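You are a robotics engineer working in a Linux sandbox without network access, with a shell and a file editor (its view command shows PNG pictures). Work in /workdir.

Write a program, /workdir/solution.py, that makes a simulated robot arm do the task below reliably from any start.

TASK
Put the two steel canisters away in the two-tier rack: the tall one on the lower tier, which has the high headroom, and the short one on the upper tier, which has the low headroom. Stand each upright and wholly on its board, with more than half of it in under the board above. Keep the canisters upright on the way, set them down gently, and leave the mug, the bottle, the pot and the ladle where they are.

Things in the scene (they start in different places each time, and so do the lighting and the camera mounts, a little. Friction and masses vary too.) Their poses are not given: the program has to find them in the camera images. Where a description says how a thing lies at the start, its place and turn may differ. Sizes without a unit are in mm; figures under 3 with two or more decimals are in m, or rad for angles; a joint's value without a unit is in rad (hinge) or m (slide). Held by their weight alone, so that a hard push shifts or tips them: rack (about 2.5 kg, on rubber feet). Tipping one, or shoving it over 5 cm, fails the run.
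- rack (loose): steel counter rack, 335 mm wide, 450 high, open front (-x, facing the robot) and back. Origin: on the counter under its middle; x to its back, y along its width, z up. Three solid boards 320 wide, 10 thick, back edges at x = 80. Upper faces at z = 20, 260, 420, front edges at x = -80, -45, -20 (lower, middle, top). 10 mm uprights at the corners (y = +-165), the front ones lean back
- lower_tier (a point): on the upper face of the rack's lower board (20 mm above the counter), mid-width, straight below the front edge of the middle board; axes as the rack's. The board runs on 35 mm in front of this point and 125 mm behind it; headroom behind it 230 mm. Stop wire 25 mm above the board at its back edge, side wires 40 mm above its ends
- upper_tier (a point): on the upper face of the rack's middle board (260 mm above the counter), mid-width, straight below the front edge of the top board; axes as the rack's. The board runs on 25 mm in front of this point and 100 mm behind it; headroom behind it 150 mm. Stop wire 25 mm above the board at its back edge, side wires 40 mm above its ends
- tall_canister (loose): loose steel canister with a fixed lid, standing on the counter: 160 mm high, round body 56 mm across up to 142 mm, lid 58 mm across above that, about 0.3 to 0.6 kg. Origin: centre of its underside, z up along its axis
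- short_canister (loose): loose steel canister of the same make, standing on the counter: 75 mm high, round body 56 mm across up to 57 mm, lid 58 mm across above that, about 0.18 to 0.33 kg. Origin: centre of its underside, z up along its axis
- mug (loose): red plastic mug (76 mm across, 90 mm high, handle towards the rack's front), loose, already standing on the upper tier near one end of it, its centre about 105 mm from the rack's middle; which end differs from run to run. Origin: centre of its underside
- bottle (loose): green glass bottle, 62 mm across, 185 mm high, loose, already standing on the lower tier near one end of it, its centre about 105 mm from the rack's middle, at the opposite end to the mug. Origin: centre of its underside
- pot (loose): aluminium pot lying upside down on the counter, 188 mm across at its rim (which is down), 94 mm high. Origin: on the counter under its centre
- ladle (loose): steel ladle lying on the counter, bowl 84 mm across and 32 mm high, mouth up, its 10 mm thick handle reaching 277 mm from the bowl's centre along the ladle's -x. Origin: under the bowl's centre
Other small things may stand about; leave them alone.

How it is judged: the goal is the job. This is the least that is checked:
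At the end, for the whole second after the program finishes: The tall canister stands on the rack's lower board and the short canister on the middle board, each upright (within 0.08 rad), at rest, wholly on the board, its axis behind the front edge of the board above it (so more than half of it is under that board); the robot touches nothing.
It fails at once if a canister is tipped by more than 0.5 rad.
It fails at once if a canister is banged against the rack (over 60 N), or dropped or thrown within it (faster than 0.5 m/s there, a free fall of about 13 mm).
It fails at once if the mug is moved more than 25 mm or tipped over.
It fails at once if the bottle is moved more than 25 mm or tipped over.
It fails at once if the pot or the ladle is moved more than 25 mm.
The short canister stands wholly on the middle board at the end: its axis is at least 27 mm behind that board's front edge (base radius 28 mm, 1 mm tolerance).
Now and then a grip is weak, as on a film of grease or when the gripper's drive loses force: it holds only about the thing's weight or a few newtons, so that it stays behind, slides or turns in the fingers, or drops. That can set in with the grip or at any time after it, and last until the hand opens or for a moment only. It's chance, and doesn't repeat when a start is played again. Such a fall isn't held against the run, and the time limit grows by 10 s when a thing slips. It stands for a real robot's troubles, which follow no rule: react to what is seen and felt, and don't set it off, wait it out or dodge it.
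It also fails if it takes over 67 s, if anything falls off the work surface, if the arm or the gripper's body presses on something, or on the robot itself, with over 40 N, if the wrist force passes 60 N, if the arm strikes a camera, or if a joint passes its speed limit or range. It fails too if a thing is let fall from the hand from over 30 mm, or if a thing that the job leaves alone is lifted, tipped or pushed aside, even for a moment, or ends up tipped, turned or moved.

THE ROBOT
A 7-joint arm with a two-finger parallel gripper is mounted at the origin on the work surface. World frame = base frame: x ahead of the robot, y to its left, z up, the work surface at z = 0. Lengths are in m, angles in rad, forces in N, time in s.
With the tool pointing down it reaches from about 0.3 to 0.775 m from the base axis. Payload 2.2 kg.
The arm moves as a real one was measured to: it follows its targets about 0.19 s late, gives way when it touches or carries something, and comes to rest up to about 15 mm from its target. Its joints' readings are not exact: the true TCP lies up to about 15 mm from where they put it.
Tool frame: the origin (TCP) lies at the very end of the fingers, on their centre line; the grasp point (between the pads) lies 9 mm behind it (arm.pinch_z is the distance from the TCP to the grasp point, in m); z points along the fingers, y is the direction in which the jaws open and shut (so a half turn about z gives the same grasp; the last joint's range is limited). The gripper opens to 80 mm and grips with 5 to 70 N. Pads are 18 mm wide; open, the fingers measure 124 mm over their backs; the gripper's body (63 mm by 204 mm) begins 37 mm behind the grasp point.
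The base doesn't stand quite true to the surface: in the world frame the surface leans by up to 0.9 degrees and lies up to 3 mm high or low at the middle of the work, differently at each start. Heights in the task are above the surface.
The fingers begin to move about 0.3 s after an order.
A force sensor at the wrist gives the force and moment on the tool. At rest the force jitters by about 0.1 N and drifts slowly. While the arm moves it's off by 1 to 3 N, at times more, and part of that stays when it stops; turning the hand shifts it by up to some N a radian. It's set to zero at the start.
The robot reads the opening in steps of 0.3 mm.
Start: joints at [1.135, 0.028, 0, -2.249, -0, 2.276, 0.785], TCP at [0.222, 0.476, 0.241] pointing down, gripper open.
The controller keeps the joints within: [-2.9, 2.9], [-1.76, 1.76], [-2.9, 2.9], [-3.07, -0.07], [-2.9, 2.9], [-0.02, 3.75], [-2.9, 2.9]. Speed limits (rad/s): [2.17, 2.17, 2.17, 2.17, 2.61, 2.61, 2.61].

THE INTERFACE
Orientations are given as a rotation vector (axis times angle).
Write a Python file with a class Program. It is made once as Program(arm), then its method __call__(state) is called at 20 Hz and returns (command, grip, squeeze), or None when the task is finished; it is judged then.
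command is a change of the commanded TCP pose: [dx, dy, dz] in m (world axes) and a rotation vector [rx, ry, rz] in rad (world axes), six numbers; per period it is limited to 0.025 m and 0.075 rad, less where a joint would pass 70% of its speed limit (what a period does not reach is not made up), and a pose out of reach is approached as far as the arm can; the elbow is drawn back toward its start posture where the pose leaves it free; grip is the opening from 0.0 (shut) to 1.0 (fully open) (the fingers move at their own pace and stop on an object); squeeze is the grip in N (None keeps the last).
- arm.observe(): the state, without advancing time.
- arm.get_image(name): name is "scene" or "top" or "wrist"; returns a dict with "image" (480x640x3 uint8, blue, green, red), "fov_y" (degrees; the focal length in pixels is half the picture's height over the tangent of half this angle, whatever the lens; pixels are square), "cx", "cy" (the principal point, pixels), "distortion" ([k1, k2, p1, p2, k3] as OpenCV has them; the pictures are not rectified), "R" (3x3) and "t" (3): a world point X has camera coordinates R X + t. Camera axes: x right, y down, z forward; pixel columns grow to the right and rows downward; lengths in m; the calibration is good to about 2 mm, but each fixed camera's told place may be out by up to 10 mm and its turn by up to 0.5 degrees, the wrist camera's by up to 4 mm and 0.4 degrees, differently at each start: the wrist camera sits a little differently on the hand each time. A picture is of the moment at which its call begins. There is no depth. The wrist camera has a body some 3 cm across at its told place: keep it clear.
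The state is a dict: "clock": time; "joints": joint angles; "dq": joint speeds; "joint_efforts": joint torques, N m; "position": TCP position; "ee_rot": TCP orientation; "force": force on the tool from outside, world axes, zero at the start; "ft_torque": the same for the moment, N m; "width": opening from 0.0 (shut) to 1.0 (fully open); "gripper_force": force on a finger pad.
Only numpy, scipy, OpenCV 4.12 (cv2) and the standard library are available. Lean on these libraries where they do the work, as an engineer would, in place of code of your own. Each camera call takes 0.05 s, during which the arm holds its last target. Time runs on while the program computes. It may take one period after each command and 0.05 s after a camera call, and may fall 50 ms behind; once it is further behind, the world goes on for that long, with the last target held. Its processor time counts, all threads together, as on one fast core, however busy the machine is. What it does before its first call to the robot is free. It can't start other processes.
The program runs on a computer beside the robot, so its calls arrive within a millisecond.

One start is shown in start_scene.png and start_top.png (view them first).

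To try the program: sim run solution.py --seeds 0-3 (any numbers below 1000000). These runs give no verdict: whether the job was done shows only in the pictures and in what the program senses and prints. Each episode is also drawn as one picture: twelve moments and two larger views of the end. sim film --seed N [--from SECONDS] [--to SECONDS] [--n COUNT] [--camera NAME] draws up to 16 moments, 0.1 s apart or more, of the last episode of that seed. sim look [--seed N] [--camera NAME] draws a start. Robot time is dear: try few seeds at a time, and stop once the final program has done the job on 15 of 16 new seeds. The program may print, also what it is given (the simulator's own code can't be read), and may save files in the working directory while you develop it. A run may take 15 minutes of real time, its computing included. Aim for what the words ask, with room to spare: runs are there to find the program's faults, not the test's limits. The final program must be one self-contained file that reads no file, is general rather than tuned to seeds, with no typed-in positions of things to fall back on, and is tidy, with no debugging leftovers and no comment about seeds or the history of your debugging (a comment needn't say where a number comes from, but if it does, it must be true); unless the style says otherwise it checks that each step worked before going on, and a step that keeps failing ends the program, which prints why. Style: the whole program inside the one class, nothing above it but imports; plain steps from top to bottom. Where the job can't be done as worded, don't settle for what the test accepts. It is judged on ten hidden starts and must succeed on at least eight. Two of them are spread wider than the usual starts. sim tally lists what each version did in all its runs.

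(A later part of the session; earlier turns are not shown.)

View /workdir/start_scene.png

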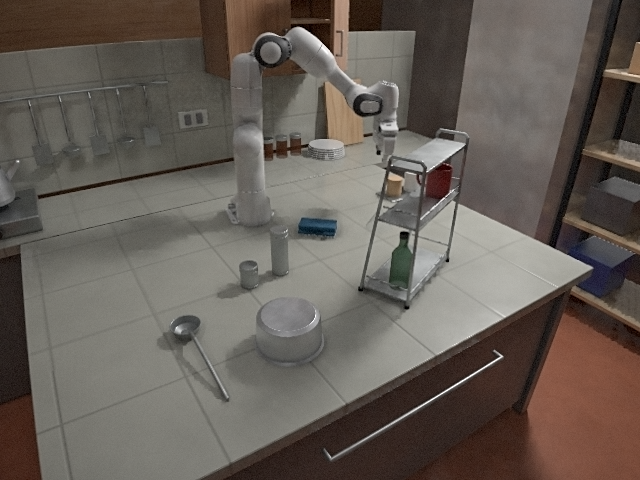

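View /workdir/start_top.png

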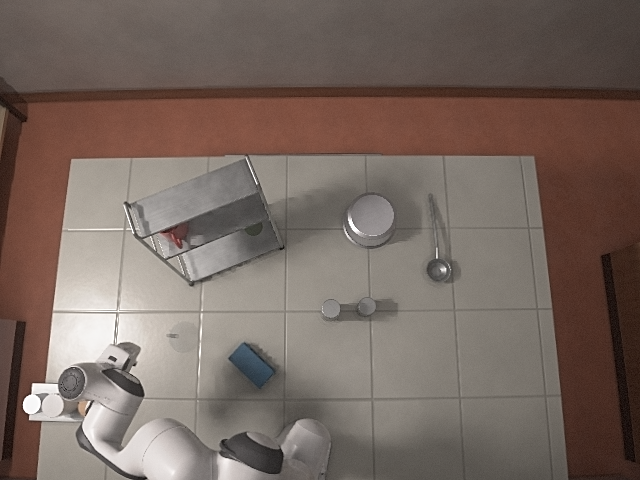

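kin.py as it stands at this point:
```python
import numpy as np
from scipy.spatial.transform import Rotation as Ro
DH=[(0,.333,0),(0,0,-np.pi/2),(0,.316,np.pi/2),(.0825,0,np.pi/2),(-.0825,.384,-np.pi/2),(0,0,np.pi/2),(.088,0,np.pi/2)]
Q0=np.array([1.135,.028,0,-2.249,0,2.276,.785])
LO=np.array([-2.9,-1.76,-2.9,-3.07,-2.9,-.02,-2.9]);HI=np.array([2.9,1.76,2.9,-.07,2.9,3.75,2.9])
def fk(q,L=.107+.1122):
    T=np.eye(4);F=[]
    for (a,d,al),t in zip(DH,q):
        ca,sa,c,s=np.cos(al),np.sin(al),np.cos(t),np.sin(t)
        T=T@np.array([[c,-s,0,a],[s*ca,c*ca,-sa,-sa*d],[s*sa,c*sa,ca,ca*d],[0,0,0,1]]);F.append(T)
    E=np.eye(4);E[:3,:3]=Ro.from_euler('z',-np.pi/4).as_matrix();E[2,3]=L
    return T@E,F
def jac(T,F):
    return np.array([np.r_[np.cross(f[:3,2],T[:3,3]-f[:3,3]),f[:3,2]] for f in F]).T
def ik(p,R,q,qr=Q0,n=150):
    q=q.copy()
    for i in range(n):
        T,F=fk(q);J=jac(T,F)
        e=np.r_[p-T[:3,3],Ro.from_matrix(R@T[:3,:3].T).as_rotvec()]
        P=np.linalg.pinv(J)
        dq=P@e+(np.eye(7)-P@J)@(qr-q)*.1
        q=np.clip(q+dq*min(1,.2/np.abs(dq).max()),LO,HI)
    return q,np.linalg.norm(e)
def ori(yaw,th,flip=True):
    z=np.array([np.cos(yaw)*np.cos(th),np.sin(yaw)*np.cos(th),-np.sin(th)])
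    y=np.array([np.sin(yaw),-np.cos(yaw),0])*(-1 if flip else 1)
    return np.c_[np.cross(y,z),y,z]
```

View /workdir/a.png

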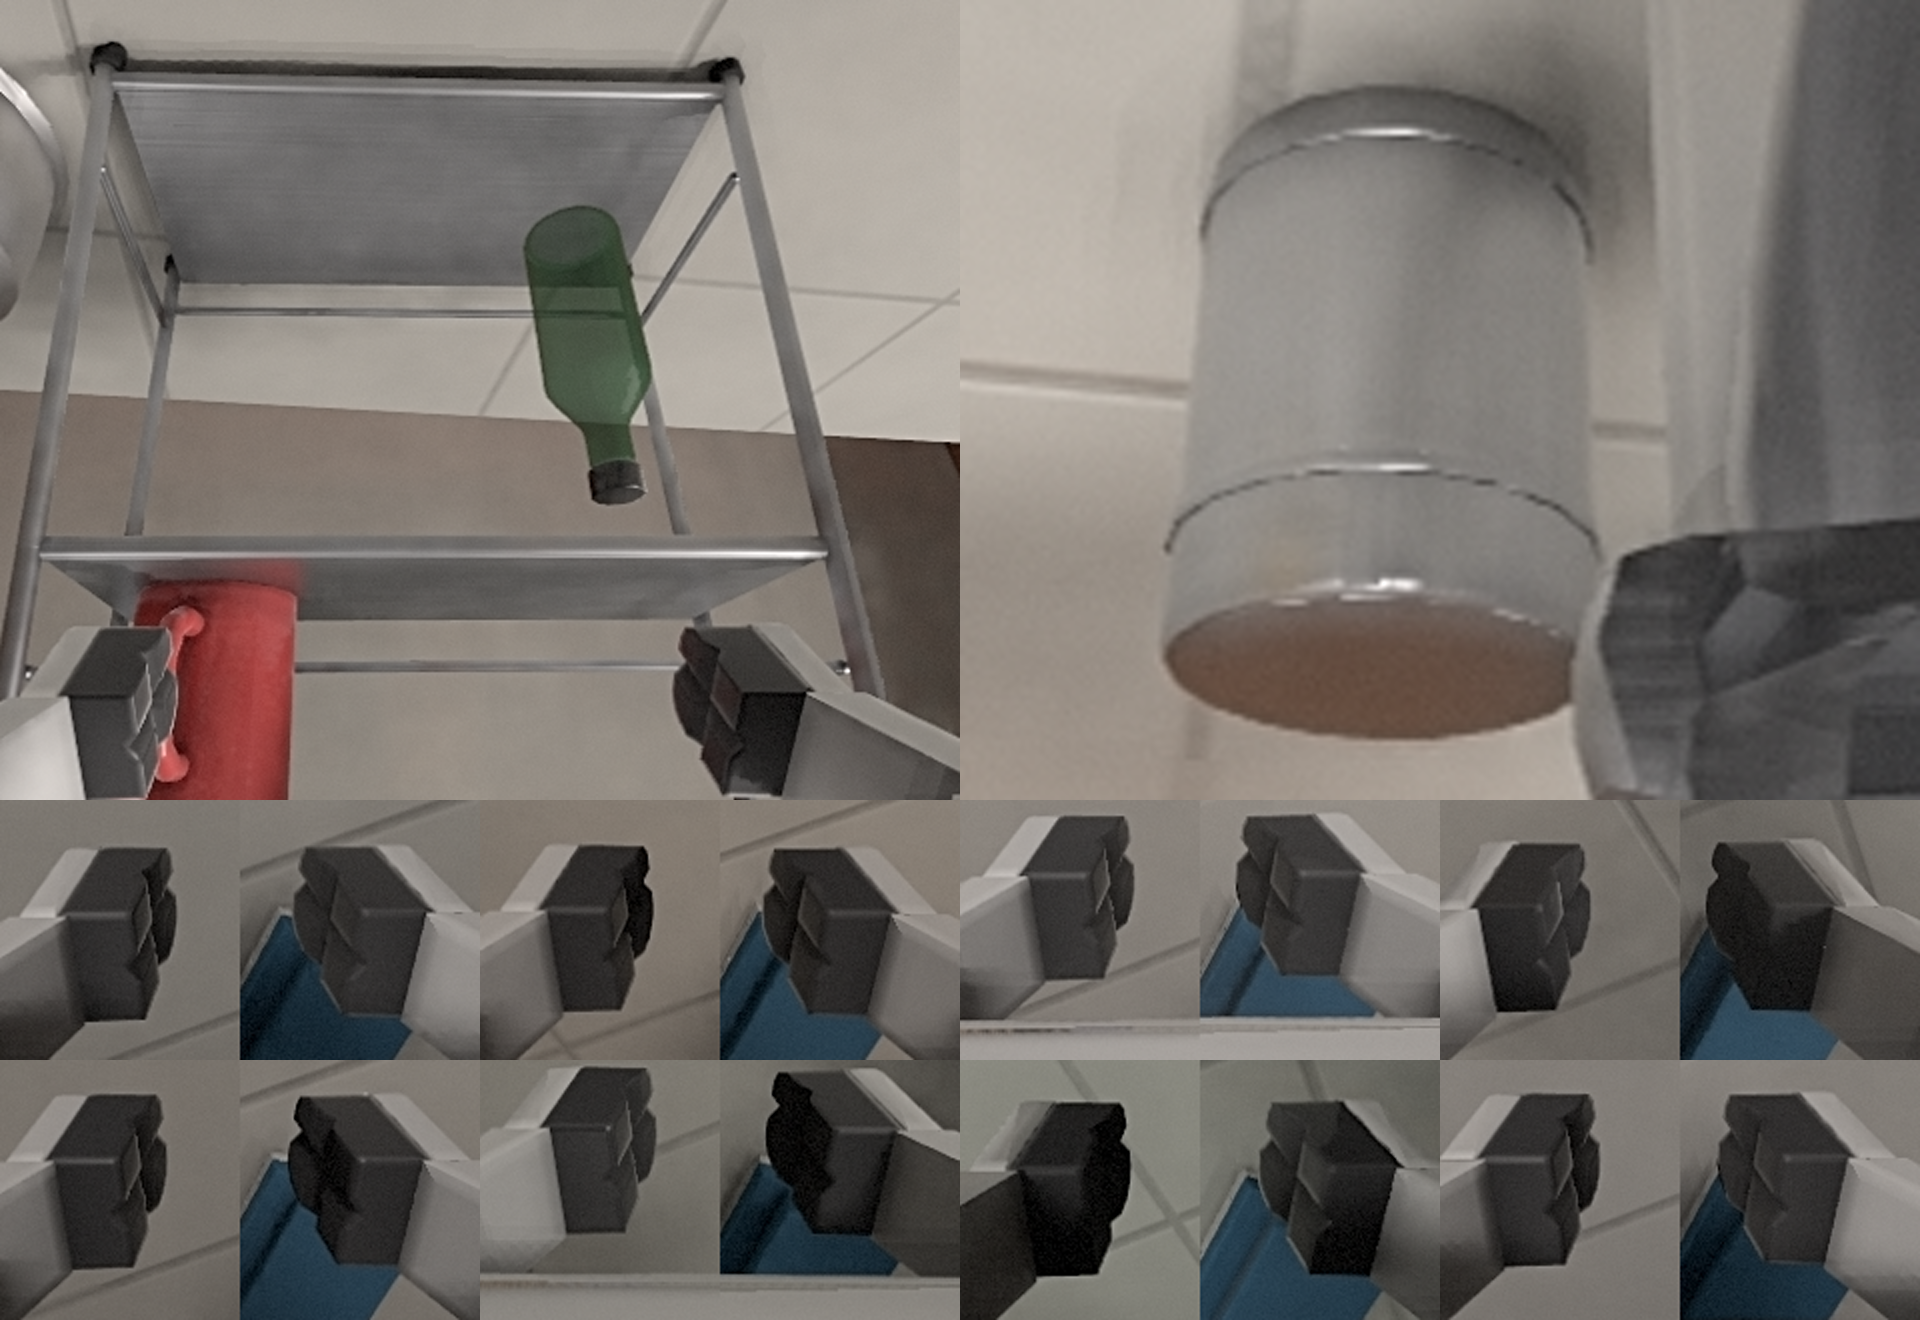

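```bash
cd /workdir; cat > per.py <<'E'
import numpy as np, cv2, pickle, time
from types import SimpleNamespace as NS
from scipy.spatial.transform import Rotation as Ro
from scipy import optimize, ndimage
def view(d,c=1.5):
    h,w=d['image'].shape[:2]; f=h/2/np.tan(np.radians(d['fov_y']/2))
    K=np.array([[f,0,d['cx']],[0,f,d['cy']],[0,0,1]])
    im=cv2.undistort(d['image'],K,np.asarray(d['distortion']))
    g=cv2.GaussianBlur(np.log(cv2.cvtColor(im,cv2.COLOR_BGR2GRAY).astype(np.float32)+20),(0,0),.7)
    gx=cv2.Sobel(g,-1,1,0,scale=100/8);gy=cv2.Sobel(g,-1,0,1,scale=100/8)
    m=gx*gx+gy*gy+c*c
    R=np.asarray(d['R']);
    return NS(im=im,K=K,R=R,eye=-R.T@d['t'],E=np.dstack([(gy*gy-gx*gx)/m,-2*gx*gy/m]),bl={})
def proj(v,P):
    q=(P-v.eye)@(v.K@v.R).T
    return q[...,:2]/np.maximum(q[...,2:],1e-3)
def support(v,P,T,s):
    if s not in v.bl: v.bl[s]=cv2.GaussianBlur(v.E,(0,0),s)
    a=proj(v,P);d=proj(v,P+1e-3*T)-a
    e=cv2.remap(v.bl[s],a.astype(np.float32),None,cv2.INTER_LINEAR)
    x,y=d[...,0],d[...,1]
    return (e[...,0]*(x*x-y*y)+e[...,1]*2*x*y)/(x*x+y*y+1e-12)
def can(v,C,H,r=.028,rl=.029,n=10):
    C=np.atleast_2d(C); d=v.eye[:2]-C[:,:2]; az=np.arctan2(d[:,1],d[:,0])[:,None]
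    al=np.arccos(np.clip(r/np.hypot(*d.T),0,1))[:,None]
    def arc(a,r,z):
        c,s=np.cos(a),np.sin(a)
        return C[:,None]+np.stack([r*c,r*s,z+0*a],-1),np.stack([-s,c,0*a],-1)
    u=np.linspace(-.9,.9,n)
    parts=[arc(az+al*u,r,0),arc(az+al*u,rl,H-.018),arc(az+np.linspace(0,2*np.pi,2*n,endpoint=False),rl,H)]
    for sg in (-1,1):
        P,T=arc(az+sg*al+0*u,r,(H-.018)*(u+1)/2); parts.append((P,0*T+[0,0,1]))
    return [np.concatenate(x,1) for x in zip(*parts)]
def rackseg():
    S=[]
    for z,xf in ((.02,-.08),(.26,-.045),(.42,-.02)):
        S+=[((xf,-.15,z),(xf,.15,z),0),((xf,-.15,z-.01),(xf,.15,z-.01),0),((.08,-.15,z),(.08,.15,z),0)]
        for y in (-.16,.16): S.append(((xf,y,z),(.08,y,z),0))
    for y in (-.165,.165):
        for r in (-.005,.005):
            S+=[((-.08,y,.02),(-.02,y,.42),r),((.08,y,.02),(.08,y,.42),r)]
    P,T,Rr,I=[],[],[],[]
    for i,(a,b,r) in enumerate(S):
        a,b=np.array(a),np.array(b);L=np.linalg.norm(b-a);n=int(L/.025)
        for u in (np.arange(n)+.5)/n: P.append(a+u*(b-a));T.append((b-a)/L);Rr.append(r);I.append(i)
    return np.array(P),np.array(T),np.array(Rr),np.array(I)
RP,RT,RR,RI=rackseg()
def rack(v,X):
    X=np.atleast_2d(X);M=Ro.from_rotvec(X[:,3:]).as_matrix().transpose(0,2,1)
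    P=RP@M+X[:,None,:3];T=RT@M
    n=np.cross(T,v.eye-P);n/=np.linalg.norm(n,axis=-1,keepdims=True)
    return P+RR[:,None]*n,T
def grid(*ax): return np.stack(np.meshgrid(*ax,indexing='ij'),-1).reshape(-1,len(ax))
def draw(v,P,im,col=(0,255,0),k=1):
    for u in proj(v,P).reshape(-1,2): cv2.circle(im,(int((u[0]+.5)*k),int((u[1]+.5)*k)),1,col,-1)
E
cat > t1.py <<'E'
from per import *
out=[]
import glob
for fn in sorted(glob.glob('d/p*.pkl')):
    d=pickle.load(open(fn,'rb'));t=time.time()
    vs=[view(d['top']),view(d['scene'])];ims=[v.im.copy() for v in vs]
    xs,ys=np.arange(.25,.85,.005),np.arange(-.55,.3,.005);G=grid(xs,ys,[0])
    for H in (.16,.075):
        maps=[support(v,*can(v,G,H,n=6),.8).mean(1).reshape(len(xs),len(ys)) for v in vs]
        tot=maps[0]+ndimage.maximum_filter(maps[1],9)
        i=tot.argmax();t2=tot.copy().ravel();t2[np.hypot(*(G-G[i])[:,:2].T)<.05]=0
        print(fn,H,G[i].round(3),'%.2f top %.2f next %.2f'%(tot.max(),maps[0].ravel()[i],t2.max()),G[t2.argmax()].round(2))
        for v,im in zip(vs,ims): draw(v,can(v,G[i],H)[0],im)
    t1=time.time()
    G=grid(np.arange(.5,.85,.015),np.arange(-.05,.45,.015),[0],[0],[0],np.arange(-.3,.9,.08))
    sc=support(vs[0],*rack(vs[0],G),2.5).mean(1);X=G[sc.argmax()]
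    s2=sc.copy();s2[np.hypot(*(G-X)[:,:2].T)<.03]=0
    res=[]
    for v,im in zip(vs,ims):
        G=X+grid(np.arange(-.03,.031,.005),np.arange(-.03,.031,.005),[0],[0],[0],np.arange(-.06,.061,.02))
        s=support(v,*rack(v,G),1).mean(1);res.append((G[s.argmax()][[0,1,5]].round(3),s.max().round(2)));draw(v,rack(v,G[s.argmax()])[0],im,(255,0,255))
    print('   rack',sc.max().round(3),s2.max().round(3),res,'%.2f %.2f'%(t1-t,time.time()-t1))
    out.append(np.hstack([ims[0][110:350,110:470],ims[1][110:350,170:510]]))
cv2.imwrite('a.png',np.vstack([np.hstack(out[i:i+2]) for i in range(0,8,2)]))
E
OMP_NUM_THREADS=1 python3 t1.py
```

View /workdir/a.png

```text
d/p00.pkl 0.16 [ 0.45 -0.12  0.  ] 0.78 top 0.34 next 0.69 [ 0.44 -0.31  0.  ]
d/p00.pkl 0.075 [ 0.44 -0.32  0.  ] 1.03 top 0.61 next 0.85 [ 0.59 -0.38  0.  ]
   rack 0.335 0.239 [(array([0.675, 0.13 , 0.08 ]), np.float64(0.44)), (array([0.65, 0.14, 0.08]), np.float64(0.41))] 0.59 1.55
d/p01.pkl 0.16 [ 0.525 -0.125  0.   ] 0.86 top 0.38 next 0.56 [0.65 0.13 0.  ]
d/p01.pkl 0.075 [ 0.58 -0.25  0.  ] 0.86 top 0.31 next 0.75 [ 0.52 -0.12  0.  ]
   rack 0.343 0.211 [(array([0.67, 0.26, 0.12]), np.float64(0.49)), (array([0.645, 0.275, 0.12 ]), np.float64(0.51))] 0.58 1.10
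d/p02.pkl 0.16 [ 0.595 -0.055  0.   ] 0.80 top 0.33 next 0.69 [ 0.49 -0.34  0.  ]
d/p02.pkl 0.075 [ 0.495 -0.36   0.   ] 1.13 top 0.62 next 0.80 [ 0.62 -0.43  0.  ]
   rack 0.371 0.199 [(array([0.665, 0.27 , 0.12 ]), np.float64(0.52)), (array([0.645, 0.28 , 0.12 ]), np.float64(0.47))] 0.52 0.98
d/p03.pkl 0.16 [ 0.49  -0.185  0.   ] 0.98 top 0.42 next 0.76 [ 0.52 -0.01  0.  ]
d/p03.pkl 0.075 [ 0.525 -0.01   0.   ] 1.00 top 0.56 next 0.90 [ 0.48 -0.18  0.  ]
   rack 0.381 0.272 [(array([0.645, 0.23 , 0.38 ]), np.float64(0.53)), (array([0.66 , 0.205, 0.4  ]), np.float64(0.46))] 0.46 0.84
d/p04.pkl 0.16 [ 0.515 -0.32   0.   ] 1.03 top 0.49 next 0.63 [ 0.53 -0.15  0.  ]
d/p04.pkl 0.075 [ 0.53  -0.145  0.   ] 0.96 top 0.51 next 0.91 [ 0.53 -0.33  0.  ]
   rack 0.411 0.226 [(array([0.67 , 0.205, 0.28 ]), np.float64(0.53)), (array([0.675, 0.2  , 0.28 ]), np.float64(0.48))] 0.49 0.87
d/p05.pkl 0.16 [ 0.47  -0.295  0.   ] 0.91 top 0.35 next 0.76 [ 0.46 -0.1   0.  ]
d/p05.pkl 0.075 [ 0.465 -0.1    0.   ] 1.00 top 0.55 next 0.86 [ 0.46 -0.29  0.  ]
   rack 0.425 0.293 [(array([0.625, 0.3  , 0.18 ]), np.float64(0.55)), (array([0.61, 0.31, 0.18]), np.float64(0.46))] 0.44 0.89
d/p06.pkl 0.16 [ 0.47 -0.32  0.  ] 0.87 top 0.57 next 0.78 [0.52 0.05 0.  ]
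d/p06.pkl 0.075 [ 0.475 -0.33   0.   ] 1.20 top 0.60 next 0.77 [ 0.59 -0.45  0.  ]
   rack 0.339 0.199 [(array([0.635, 0.155, 0.22 ]), np.float64(0.45)), (array([0.63, 0.16, 0.22]), np.float64(0.54))] 0.43 0.74
d/p07.pkl 0.16 [ 0.555 -0.18   0.   ] 0.90 top 0.42 next 0.73 [ 0.57 -0.26  0.  ]
d/p07.pkl 0.075 [ 0.575 -0.265  0.   ] 1.02 top 0.50 next 0.75 [ 0.55 -0.17  0.  ]
   rack 0.376 0.222 [(array([0.66, 0.22, 0.18]), np.float64(0.51)), (array([0.64 , 0.245, 0.16 ]), np.float64(0.47))] 0.45 0.99
```

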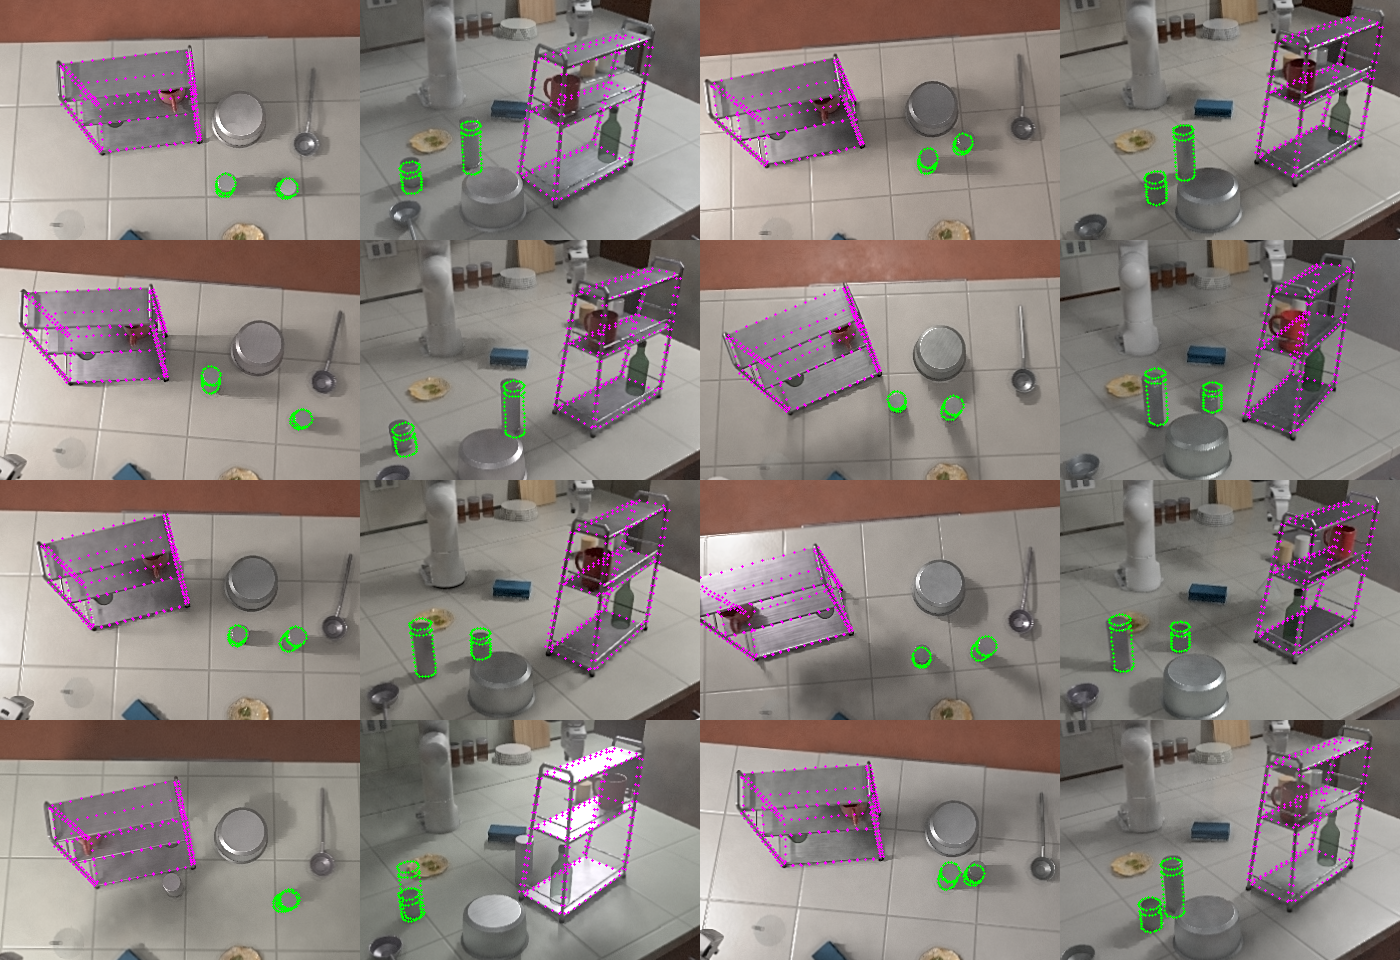

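```bash
cd /workdir; cat >> kin.py <<'E'
VM=np.array([2.17]*4+[2.61]*3)
def step(q,p,R,k=.04,lam=1e-4):
    q0=q.copy()
    for i in range(2):
        T,F=fk(q);J=jac(T,F)
        e=np.r_[p-T[:3,3],Ro.from_matrix(R@T[:3,:3].T).as_rotvec()]
        P=J.T@np.linalg.inv(J@J.T+lam*np.eye(6))
        q=q+P@e+((np.eye(7)-P@J)[:,2]*(-q[2]*k) if i==0 else 0)
    return q
E
cat > t2.py <<'E'
from kin import *
import pickle
np.set_printoptions(precision=2,suppress=True,linewidth=170)
log,ims=pickle.load(open('d/e00.pkl','rb'))
for k in (.02,.03,.04,.05):
  q=log[0][0]['joints'];Q=[]
  for st,c,p,r in log[:215]:
    q=step(q,p,Ro.from_rotvec(r).as_matrix(),k);Q.append(q)
  M=np.array([l[0]['joints'] for l in log[5:220]])
  print(k,np.abs(np.array(Q)-M).max(0),(Q-M)[[80,130,185]][:,2])
def ik0(p,R,q):
    for i in range(40):
        T,F=fk(q);J=jac(T,F);J[:,2]=0
        e=np.r_[p-T[:3,3],Ro.from_matrix(R@T[:3,:3].T).as_rotvec()]
        dq=np.linalg.pinv(J)@e;q=q+dq*min(1,.3/np.abs(dq).max())
    return q
for th in (45,50,55,60,70):
  for z in (.055,.14,.165):
    print(th,z,np.array([ik0(np.array([r,0,z]),ori(0,np.radians(th)),np.array([0,.3,0,-2.3,0,3.4,-2.356]))[5] for r in np.arange(.4,.76,.04)]))
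for z in (.055,.14,.25,.33):
 for r in (.42,.5,.6):
  q=np.array([.3,.3,0,-2.3,-1.5,2.4,0.])
  for dl in (-1.5,-1.2,-.9,-.6,-.4,-.2,0):
    q=ik0(np.array([r,0,z]),ori(dl,np.radians(45)),q);print(z,r,dl,q)
E
python3 t2.py
```

```text
0.02 [0.8  0.11 0.82 0.09 0.67 0.07 0.56] [-0.2  -0.23  0.61]
0.03 [0.51 0.06 0.5  0.06 0.45 0.04 0.37] [-0.15 -0.14  0.33]
0.04 [0.34 0.04 0.33 0.04 0.31 0.03 0.25] [-0.1  -0.09  0.15]
0.05 [0.23 0.04 0.22 0.04 0.21 0.02 0.17] [-0.06 -0.05  0.03]
45 0.055 [4.33 4.22 4.11 4.02 3.92 3.84 3.75 3.66 3.57]
45 0.14 [4.05 3.97 3.89 3.82 3.75 3.68 3.61 3.53 3.46]
45 0.165 [3.94 3.87 3.81 3.75 3.69 3.62 3.56 3.49 3.41]
50 0.055 [4.17 4.06 3.96 3.87 3.78 3.7  3.62 3.53 3.44]
50 0.14 [3.86 3.8  3.73 3.67 3.6  3.53 3.47 3.4  3.32]
50 0.165 [3.75 3.7  3.65 3.59 3.54 3.48 3.42 3.35 3.28]
55 0.055 [4.   3.9  3.81 3.73 3.64 3.56 3.48 3.4  3.31]
55 0.14 [3.68 3.63 3.57 3.51 3.45 3.39 3.33 3.26 3.18]
55 0.165 [3.56 3.53 3.49 3.44 3.39 3.33 3.27 3.21 3.14]
60 0.055 [3.83 3.74 3.66 3.58 3.5  3.42 3.34 3.26 3.17]
60 0.14 [3.5  3.46 3.41 3.36 3.31 3.25 3.19 3.12 3.04]
60 0.165 [3.39 3.37 3.33 3.29 3.24 3.19 3.13 3.07 3.  ]
70 0.055 [3.5  3.43 3.35 3.28 3.21 3.14 3.06 2.98 2.9 ]
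70 0.14 [3.18 3.15 3.11 3.07 3.02 2.96 2.9  2.84 2.76]
70 0.165 [3.08 3.06 3.04 3.   2.96 2.91 2.85 2.79 2.72]
0.055 0.42 -1.5 [ 0.25  0.35 -0.   -2.46 -1.1   2.25  0.36]
0.055 0.42 -1.2 [ 0.22  0.3  -0.   -2.55 -1.43  2.36  0.37]
0.055 0.42 -0.9 [ 0.17  0.26 -0.   -2.62 -1.8   2.45  0.42]
0.055 0.42 -0.6 [ 0.1   0.23 -0.   -2.66 -2.22  2.53  0.5 ]
0.055 0.42 -0.4 [ 0.06  0.23 -0.   -2.66 -2.52  2.57  0.58]
0.055 0.42 -0.2 [ 0.03  0.22 -0.   -2.66 -2.83  2.6   0.68]
0.055 0.42 0 [ 0.    0.22 -0.   -2.66 -3.14  2.61  0.79]
0.055 0.5 -1.5 [ 0.22  0.48 -0.   -2.22 -1.06  2.21  0.23]
0.055 0.5 -1.2 [ 0.18  0.42 -0.   -2.33 -1.36  2.35  0.23]
0.055 0.5 -0.9 [ 0.13  0.38 -0.   -2.4  -1.72  2.48  0.27]
0.055 0.5 -0.6 [ 0.06  0.36 -0.   -2.43 -2.14  2.6   0.36]
0.055 0.5 -0.4 [ 0.03  0.36 -0.   -2.42 -2.45  2.66  0.46]
0.055 0.5 -0.2 [ 0.01  0.36 -0.   -2.41 -2.78  2.71  0.6 ]
0.055 0.5 0 [-0.    0.36  0.   -2.4  -3.14  2.73  0.79]
0.055 0.6 -1.5 [ 0.19  0.67 -0.   -1.88 -0.98  2.14  0.07]
0.055 0.6 -1.2 [ 0.16  0.6  -0.   -2.01 -1.26  2.33  0.04]
0.055 0.6 -0.9 [ 0.1   0.56 -0.   -2.1  -1.58  2.5   0.06]
0.055 0.6 -0.6 [ 0.03  0.54  0.   -2.12 -1.97  2.67  0.14]
0.055 0.6 -0.4 [-0.    0.54  0.   -2.1  -2.28  2.77  0.25]
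0.055 0.6 -0.2 [-0.02  0.55 -0.   -2.06 -2.66  2.86  0.45]
0.055 0.6 0 [-0.    0.56  0.   -2.04 -3.14  2.9   0.79]
0.14 0.42 -1.5 [ 0.27  0.1  -0.   -2.52 -0.97  2.15  0.17]
0.14 0.42 -1.2 [ 0.23  0.02 -0.   -2.64 -1.24  2.31  0.12]
0.14 0.42 -0.9 [ 0.16 -0.04 -0.   -2.72 -1.57  2.48  0.11]
0.14 0.42 -0.6 [ 0.06 -0.06 -0.   -2.75 -1.98  2.65  0.17]
0.14 0.42 -0.4 [ 0.   -0.06  0.   -2.73 -2.32  2.76  0.29]
0.14 0.42 -0.2 [-0.02 -0.05 -0.   -2.7  -2.7   2.83  0.5 ]
0.14 0.42 0 [ 0.   -0.05 -0.   -2.68 -3.14  2.86  0.79]
0.14 0.5 -1.5 [ 0.23  0.27 -0.   -2.28 -0.96  2.12  0.08]
0.14 0.5 -1.2 [ 0.2   0.2  -0.   -2.4  -1.21  2.3   0.03]
0.14 0.5 -0.9 [ 0.13  0.14 -0.   -2.49 -1.53  2.49  0.02]
0.14 0.5 -0.6 [ 0.04  0.12 -0.   -2.51 -1.92  2.68  0.08]
0.14 0.5 -0.4 [-0.01  0.12 -0.   -2.49 -2.24  2.8   0.19]
0.14 0.5 -0.2 [-0.03  0.14 -0.   -2.44 -2.64  2.89  0.41]
0.14 0.5 0 [ 0.    0.15 -0.   -2.42 -3.14  2.94  0.79]
0.14 0.6 -1.5 [ 0.2   0.5   0.   -1.93 -0.92  2.06 -0.05]
0.14 0.6 -1.2 [ 0.17  0.41 -0.   -2.08 -1.14  2.28 -0.11]
0.14 0.6 -0.9 [ 0.1   0.36  0.   -2.18 -1.42  2.49 -0.14]
0.14 0.6 -0.6 [ 0.02  0.33  0.   -2.21 -1.76  2.71 -0.11]
0.14 0.6 -0.4 [-0.03  0.34  0.   -2.19 -2.04  2.85 -0.03]
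0.14 0.6 -0.2 [-0.06  0.36  0.   -2.12 -2.44  2.98  0.19]
0.14 0.6 0 [-0.    0.38  0.   -2.05 -3.14  3.06  0.79]
0.25 0.42 -1.5 [ 0.3  -0.16  0.   -2.51 -0.84  1.96 -0.06]
0.25 0.42 -1.2 [ 0.27 -0.27  0.   -2.65 -1.01  2.16 -0.2 ]
0.25 0.42 -0.9 [ 0.18 -0.37  0.   -2.77 -1.21  2.41 -0.33]
0.25 0.42 -0.6 [ 0.03 -0.43  0.   -2.83 -1.45  2.71 -0.45]
0.25 0.42 -0.4 [-0.09 -0.42  0.   -2.83 -1.69  2.92 -0.44]
0.25 0.42 -0.2 [-0.17 -0.36  0.   -2.74 -2.13  3.11 -0.2 ]
0.25 0.42 0 [-0.   -0.3   0.   -2.6  -3.14  3.2   0.79]
0.25 0.5 -1.5 [ 0.26  0.05 -0.   -2.26 -0.85  1.97 -0.11]
0.25 0.5 -1.2 [ 0.22 -0.05 -0.   -2.41 -1.03  2.19 -0.23]
0.25 0.5 -0.9 [ 0.14 -0.13 -0.   -2.53 -1.23  2.44 -0.35]
0.25 0.5 -0.6 [ 0.02 -0.17 -0.   -2.59 -1.47  2.72 -0.43]
0.25 0.5 -0.4 [-0.07 -0.17 -0.   -2.58 -1.69  2.91 -0.42]
0.25 0.5 -0.2 [-0.14 -0.13  0.   -2.51 -2.05  3.09 -0.27]
0.25 0.5 0 [-0.   -0.07  0.   -2.34 -3.14  3.22  0.79]
0.25 0.6 -1.5 [ 0.22  0.31  0.   -1.91 -0.84  1.93 -0.2 ]
0.25 0.6 -1.2 [ 0.19  0.21  0.   -2.08 -1.    2.17 -0.32]
0.25 0.6 -0.9 [ 0.12  0.13  0.   -2.21 -1.18  2.43 -0.43]
0.25 0.6 -0.6 [ 0.02  0.09  0.   -2.28 -1.39  2.71 -0.52]
0.25 0.6 -0.4 [-0.06  0.1   0.   -2.28 -1.54  2.9  -0.56]
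0.25 0.6 -0.2 [-0.13  0.12  0.   -2.24 -1.75  3.09 -0.55]
0.25 0.6 0 [-0.13  0.2  -0.   -2.06 -2.41  3.28 -0.03]
0.33 0.42 -1.5 [ 0.33 -0.28  0.   -2.43 -0.78  1.81 -0.2 ]
0.33 0.42 -1.2 [ 0.3  -0.42  0.   -2.58 -0.9   2.02 -0.38]
0.33 0.42 -0.9 [ 0.22 -0.55  0.   -2.72 -1.    2.28 -0.59]
0.33 0.42 -0.6 [ 0.07 -0.64  0.   -2.83 -1.05  2.61 -0.86]
0.33 0.42 -0.4 [-0.04 -0.66  0.   -2.88 -1.01  2.84 -1.11]
0.33 0.42 -0.2 [-0.11 -0.66  0.   -2.95 -0.75  3.05 -1.54]
0.33 0.42 0 [ 0.   -0.66 -0.   -3.01 -0.    3.13 -2.36]
0.33 0.5 -1.5 [ 0.27 -0.06  0.   -2.19 -0.8   1.83 -0.24]
0.33 0.5 -1.2 [ 0.24 -0.18 -0.   -2.36 -0.92  2.07 -0.4 ]
0.33 0.5 -0.9 [ 0.17 -0.28 -0.   -2.49 -1.04  2.34 -0.58]
0.33 0.5 -0.6 [ 0.05 -0.35 -0.   -2.59 -1.12  2.65 -0.79]
0.33 0.5 -0.4 [-0.05 -0.36 -0.   -2.63 -1.14  2.87 -0.98]
0.33 0.5 -0.2 [-0.13 -0.35  0.   -2.67 -1.02  3.08 -1.29]
0.33 0.5 0 [-0.   -0.35  0.   -2.78  0.    3.21 -2.36]
0.33 0.6 -1.5 [ 0.23  0.22 -0.   -1.85 -0.8   1.81 -0.32]
0.33 0.6 -1.2 [ 0.2   0.1  -0.   -2.03 -0.92  2.07 -0.47]
0.33 0.6 -0.9 [ 0.13  0.01 -0.   -2.18 -1.02  2.35 -0.63]
0.33 0.6 -0.6 [ 0.04 -0.05 -0.   -2.28 -1.11  2.65 -0.82]
0.33 0.6 -0.4 [-0.03 -0.06 -0.   -2.32 -1.11  2.86 -0.99]
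0.33 0.6 -0.2 [-0.1  -0.05 -0.   -2.36 -0.99  3.05 -1.29]
0.33 0.6 0 [ 0.   -0.06 -0.   -2.47 -0.    3.19 -2.36]
```

```bash
cd /workdir; cat > t3.py <<'E'
from kin import *
import pickle
from scipy.ndimage import uniform_filter1d
np.set_printoptions(precision=2,suppress=True,linewidth=170)
log,ims=pickle.load(open('d/e00.pkl','rb'))
for k in (.05,.06,.08,.1):
  q=log[0][0]['joints'];Q=[]
  for st,c,p,r in log[:215]:
    q=step(q,p,Ro.from_rotvec(r).as_matrix(),k);Q.append(q)
  M=np.array([l[0]['joints'] for l in log[4:219]])
  print(k,np.abs(np.array(Q)-M).max(0),(Q-M)[[80,130,185]][:,2])
def run(q,W,v=.25,w=.9,k=.06):
    W=np.array(W,float);d=np.diff(W,axis=0)
    t=np.r_[0,np.cumsum(np.maximum(np.linalg.norm(d[:,:3],axis=1)/v,np.abs(d[:,3:]).max(1)/w)+1e-6)]
    tt=np.arange(-.25,t[-1]+.8,.05);P=uniform_filter1d(np.array([np.interp(tt,t,c) for c in W.T]),10,mode='nearest').T
    Q=[q]
    for p in P:
        R=ori(p[3],p[4]);Q.append(step(Q[-1],p[:3]+.009*R[:,2],R,k))
    Q=np.array(Q);return Q[-1],'T%.1f sp%.2f q6 %.2f q5 %.2f q4 %.2f q7 %.2f |'%(t[-1],(np.abs(np.diff(Q,axis=0))*20/VM).max(),Q[:,5].max(),Q[:,4].min(),Q[:,3].min(),Q[:,6].min())
if __name__=='__main__':
 th=np.radians(50);hub=[.43,.12,.37,.2,th]
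 qh,_=ik(np.array(hub[:3]),ori(.2,th),np.array([.3,-.5,0,-2.7,0,2.9,-2.3]),qr=np.array([.3,-.5,0,-2.7,0,2.9,-2.3]));print(qh)
 for z in (.06,.145):
  for x,y in ((.42,-.1),(.47,-.3),(.55,-.05),(.58,-.25)):
   for dl in (-.4,-.6,-1,-1.4):
    h=np.arctan2(y,x)+dl;u=np.array([np.cos(h),np.sin(h)]);a=np.array([x,y])-.05*u
    q,s1=run(qh,[hub,[*a,.33,h,th],[*a,z+.06,h,th],[x,y,z,h,th]])
    q2,s2=run(q,[[x,y,z,h,th],[x,y,.33,h,th],hub]+([[.48,.14,.22,.2,th],[.55,.16,.185,.2,th],[.61,.17,.17,.2,th]] if z>.1 else [[.63,.17,.33,.2,th]]))
    print(z,x,y,dl,s1,q,s2,q2)
E
python3 t3.py
```

```text
0.05 [0.24 0.06 0.23 0.05 0.2  0.05 0.16] [-0.05 -0.05  0.02]
0.06 [0.17 0.06 0.16 0.05 0.12 0.05 0.09] [-0.01 -0.02 -0.06]
0.08 [0.17 0.06 0.19 0.05 0.09 0.04 0.07] [ 0.05  0.02 -0.17]
0.1 [0.23 0.06 0.24 0.05 0.11 0.05 0.09] [ 0.11  0.04 -0.24]
[ 0.21 -0.64  0.07 -2.83 -0.04  2.88 -2.24]
0.06 0.42 -0.1 -0.4 T2.1 sp1.23 q6 3.98 q5 -0.55 q4 -3.08 q7 -2.24 | [-2.02 -1.19  1.95 -2.77 -0.55  3.98 -0.7 ] T2.8 sp0.60 q6 4.37 q5 -1.85 q4 -2.79 q7 -0.70 | [-2.01 -1.26  1.38 -1.67 -1.4   4.37 -0.06]
0.06 0.42 -0.1 -0.6 T2.3 sp0.97 q6 3.78 q5 -0.72 q4 -3.00 q7 -2.24 | [-1.93 -1.18  1.88 -2.73 -0.72  3.78 -0.37] T3.1 sp1.41 q6 4.30 q5 -2.05 q4 -2.74 q7 -0.37 | [-2.   -1.17  1.44 -1.67 -1.47  4.3  -0.07]
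0.06 0.42 -0.1 -1 T2.7 sp0.76 q6 2.91 q5 -1.71 q4 -2.85 q7 -2.24 | [-0.57  0.31  0.44 -2.56 -1.7   2.41  0.29] T3.5 sp0.41 q6 3.03 q5 -1.70 q4 -2.81 q7 -2.19 | [ 0.45  0.11 -0.2  -2.22 -0.14  3.02 -2.17]
0.06 0.42 -0.1 -1.4 T3.2 sp0.39 q6 2.91 q5 -1.26 q4 -2.83 q7 -2.24 | [-0.28  0.33  0.22 -2.47 -1.25  2.32  0.31] T4.0 sp0.46 q6 3.03 q5 -1.25 q4 -2.79 q7 -2.21 | [ 0.49  0.11 -0.24 -2.22 -0.12  3.02 -2.18]
0.06 0.47 -0.3 -0.4 T2.7 sp1.26 q6 3.05 q5 -2.21 q4 -2.87 q7 -2.24 | [-1.04  0.52  0.44 -2.23 -2.21  2.68  0.01] T3.6 sp0.66 q6 3.03 q5 -2.21 q4 -2.84 q7 -2.13 | [ 0.3   0.1  -0.06 -2.22 -0.2   3.02 -2.12]
0.06 0.47 -0.3 -0.6 T2.7 sp0.72 q6 2.91 q5 -1.98 q4 -2.86 q7 -2.24 | [-0.83  0.49  0.27 -2.23 -1.97  2.64  0.05] T3.6 sp0.44 q6 3.03 q5 -1.97 q4 -2.83 q7 -2.14 | [ 0.35  0.1  -0.1  -2.22 -0.18  3.02 -2.13]
0.06 0.47 -0.3 -1 T3.1 sp0.38 q6 2.91 q5 -1.52 q4 -2.84 q7 -2.24 | [-0.62  0.5   0.15 -2.2  -1.5   2.47  0.05] T3.9 sp0.41 q6 3.03 q5 -1.50 q4 -2.81 q7 -2.16 | [ 0.4   0.1  -0.15 -2.22 -0.16  3.02 -2.15]
0.06 0.47 -0.3 -1.4 T3.6 sp0.39 q6 2.91 q5 -1.12 q4 -2.83 q7 -2.24 | [-0.51  0.55  0.1  -2.09 -1.11  2.28  0.09] T4.3 sp0.41 q6 3.03 q5 -1.11 q4 -2.80 q7 -2.18 | [ 0.43  0.1  -0.18 -2.22 -0.15  3.02 -2.16]
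0.06 0.55 -0.05 -0.4 T1.9 sp1.23 q6 3.88 q5 -0.88 q4 -2.83 q7 -2.24 | [-2.08 -1.3   1.87 -2.33 -0.88  3.88 -0.37] T2.8 sp0.47 q6 4.79 q5 -1.49 q4 -2.38 q7 -0.37 | [-2.23 -1.75  0.94 -1.6  -0.91  4.79  0.18]
0.06 0.55 -0.05 -0.6 T2.1 sp1.02 q6 2.93 q5 -2.01 q4 -2.83 q7 -2.24 | [-0.54  0.51  0.46 -2.26 -2.    2.56  0.02] T2.9 sp0.47 q6 3.03 q5 -2.00 q4 -2.76 q7 -2.15 | [ 0.37  0.1  -0.12 -2.22 -0.17  3.02 -2.14]
0.06 0.55 -0.05 -1 T2.6 sp0.45 q6 2.92 q5 -1.56 q4 -2.83 q7 -2.24 | [-0.23  0.5   0.24 -2.21 -1.54  2.44  0.07] T3.4 sp0.41 q6 3.03 q5 -1.54 q4 -2.76 q7 -2.18 | [ 0.43  0.1  -0.18 -2.22 -0.15  3.02 -2.16]
0.06 0.55 -0.05 -1.4 T3.0 sp0.44 q6 2.91 q5 -1.17 q4 -2.83 q7 -2.24 | [-0.1   0.54  0.17 -2.1  -1.15  2.25  0.11] T3.8 sp0.42 q6 3.03 q5 -1.15 q4 -2.75 q7 -2.19 | [ 0.47  0.11 -0.22 -2.22 -0.13  3.02 -2.17]
0.06 0.58 -0.25 -0.4 T2.6 sp0.58 q6 2.99 q5 -2.02 q4 -2.83 q7 -2.24 | [-0.59  0.63  0.14 -1.98 -2.02  2.83 -0.11] T3.5 sp0.47 q6 3.03 q5 -2.02 q4 -2.80 q7 -2.11 | [ 0.27  0.1  -0.03 -2.22 -0.21  3.02 -2.11]
0.06 0.58 -0.25 -0.6 T2.6 sp0.50 q6 2.95 q5 -1.80 q4 -2.83 q7 -2.24 | [-0.54  0.62  0.13 -2.   -1.79  2.71 -0.13] T3.5 sp0.41 q6 3.03 q5 -1.79 q4 -2.79 q7 -2.13 | [ 0.32  0.1  -0.08 -2.22 -0.19  3.02 -2.13]
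0.06 0.58 -0.25 -1 T2.9 sp0.45 q6 2.92 q5 -1.39 q4 -2.83 q7 -2.24 | [-0.42  0.63  0.11 -1.96 -1.38  2.47 -0.11] T3.7 sp0.41 q6 3.03 q5 -1.38 q4 -2.78 q7 -2.16 | [ 0.38  0.1  -0.13 -2.22 -0.17  3.02 -2.14]
0.06 0.58 -0.25 -1.4 T3.4 sp0.44 q6 2.91 q5 -1.05 q4 -2.83 q7 -2.24 | [-0.34  0.7   0.08 -1.82 -1.03  2.22 -0.04] T4.1 sp0.41 q6 3.03 q5 -1.03 q4 -2.77 q7 -2.17 | [ 0.42  0.1  -0.17 -2.22 -0.15  3.02 -2.16]
0.145 0.42 -0.1 -0.4 T1.7 sp1.19 q6 3.67 q5 -0.50 q4 -3.07 q7 -2.24 | [-1.86 -0.68  1.68 -2.9  -0.5   3.67 -1.13] T2.9 sp4.07 q6 3.67 q5 -1.25 q4 -2.90 q7 -2.16 | [-2.15 -0.67  2.15 -2.1  -1.25  3.63 -0.82]
0.145 0.42 -0.1 -0.6 T2.0 sp1.07 q6 3.47 q5 -0.70 q4 -2.99 q7 -2.24 | [-1.75 -0.74  1.59 -2.85 -0.7   3.47 -0.74] T3.1 sp4.17 q6 3.62 q5 -1.25 q4 -2.86 q7 -2.17 | [-2.16 -0.67  2.16 -2.1  -1.25  3.62 -0.83]
0.145 0.42 -0.1 -1 T2.4 sp0.69 q6 2.91 q5 -1.39 q4 -2.85 q7 -2.24 | [-0.66  0.01  0.54 -2.66 -1.39  2.51  0.  ] T3.5 sp3.02 q6 3.72 q5 -1.39 q4 -2.81 q7 -1.86 | [-2.07 -0.77  2.04 -2.07 -1.27  3.72 -0.72]
0.145 0.42 -0.1 -1.4 T2.8 sp0.39 q6 2.91 q5 -1.05 q4 -2.83 q7 -2.24 | [-0.34  0.08  0.31 -2.55 -1.04  2.27  0.08] T4.0 sp4.37 q6 3.85 q5 -1.27 q4 -2.79 q7 -1.71 | [-2.   -0.93  1.91 -2.04 -1.25  3.85 -0.61]
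0.145 0.47 -0.3 -0.4 T2.3 sp1.25 q6 3.05 q5 -1.95 q4 -2.87 q7 -2.24 | [-1.14  0.3   0.52 -2.31 -1.94  2.79 -0.23] T3.6 sp4.93 q6 3.61 q5 -1.94 q4 -2.84 q7 -2.26 | [-2.17 -0.66  2.17 -2.1  -1.24  3.61 -0.84]
0.145 0.47 -0.3 -0.6 T2.3 sp0.72 q6 2.91 q5 -1.73 q4 -2.86 q7 -2.24 | [-0.91  0.27  0.34 -2.32 -1.72  2.7  -0.21] T3.6 sp4.27 q6 3.62 q5 -1.72 q4 -2.83 q7 -2.18 | [-2.16 -0.67  2.16 -2.1  -1.25  3.62 -0.83]
0.145 0.47 -0.3 -1 T2.8 sp0.38 q6 2.91 q5 -1.34 q4 -2.84 q7 -2.24 | [-0.68  0.29  0.21 -2.27 -1.32  2.45 -0.16] T3.9 sp3.15 q6 3.67 q5 -1.32 q4 -2.81 q7 -2.02 | [-2.11 -0.72  2.1  -2.08 -1.26  3.67 -0.77]
0.145 0.47 -0.3 -1.4 T3.2 sp0.39 q6 2.91 q5 -1.02 q4 -2.83 q7 -2.24 | [-0.54  0.36  0.15 -2.14 -1.    2.2  -0.05] T4.4 sp2.76 q6 3.71 q5 -1.27 q4 -2.80 q7 -1.90 | [-2.08 -0.77  2.04 -2.07 -1.27  3.71 -0.73]
0.145 0.55 -0.05 -0.4 T1.6 sp1.27 q6 3.57 q5 -0.98 q4 -2.83 q7 -2.24 | [-2.07 -0.78  1.85 -2.43 -0.98  3.57 -0.67] T2.8 sp2.22 q6 3.58 q5 -2.04 q4 -2.69 q7 -1.28 | [-0.89  0.82  1.15 -2.13 -1.95  2.62 -0.95]
0.145 0.55 -0.05 -0.6 T1.8 sp1.04 q6 2.93 q5 -1.77 q4 -2.83 q7 -2.24 | [-0.65  0.29  0.57 -2.34 -1.75  2.64 -0.21] T2.9 sp3.98 q6 3.63 q5 -1.75 q4 -2.81 q7 -2.13 | [-2.15 -0.68  2.15 -2.1  -1.25  3.63 -0.82]
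0.145 0.55 -0.05 -1 T2.2 sp0.45 q6 2.92 q5 -1.37 q4 -2.83 q7 -2.24 | [-0.31  0.28  0.33 -2.29 -1.35  2.43 -0.14] T3.4 sp2.82 q6 3.70 q5 -1.35 q4 -2.80 q7 -1.91 | [-2.09 -0.75  2.06 -2.08 -1.27  3.7  -0.74]
0.145 0.55 -0.05 -1.4 T2.7 sp0.44 q6 2.91 q5 -1.06 q4 -2.83 q7 -2.24 | [-0.15  0.35  0.24 -2.16 -1.03  2.18 -0.03] T3.8 sp3.59 q6 3.78 q5 -1.27 q4 -2.79 q7 -1.74 | [-2.03 -0.84  1.97 -2.06 -1.26  3.78 -0.67]
0.145 0.58 -0.25 -0.4 T2.2 sp0.57 q6 2.99 q5 -1.74 q4 -2.83 q7 -2.24 | [-0.62  0.43  0.16 -2.08 -1.73  2.87 -0.4 ] T3.6 sp4.87 q6 3.63 q5 -1.73 q4 -2.83 q7 -2.36 | [-2.15 -0.68  2.15 -2.1  -1.25  3.63 -0.82]
0.145 0.58 -0.25 -0.6 T2.2 sp0.50 q6 2.95 q5 -1.57 q4 -2.83 q7 -2.24 | [-0.58  0.42  0.18 -2.09 -1.56  2.72 -0.38] T3.6 sp4.37 q6 3.63 q5 -1.56 q4 -2.82 q7 -2.24 | [-2.14 -0.68  2.14 -2.09 -1.25  3.63 -0.81]
0.145 0.58 -0.25 -1 T2.6 sp0.45 q6 2.92 q5 -1.26 q4 -2.83 q7 -2.24 | [-0.47  0.45  0.16 -2.03 -1.24  2.42 -0.28] T3.7 sp3.55 q6 3.65 q5 -1.26 q4 -2.81 q7 -2.06 | [-2.13 -0.7   2.12 -2.09 -1.26  3.65 -0.8 ]
0.145 0.58 -0.25 -1.4 T3.0 sp0.44 q6 2.91 q5 -0.98 q4 -2.83 q7 -2.24 | [-0.37  0.53  0.13 -1.87 -0.96  2.14 -0.16] T4.2 sp2.89 q6 3.69 q5 -1.27 q4 -2.80 q7 -1.94 | [-2.1  -0.74  2.07 -2.08 -1.27  3.69 -0.75]
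```

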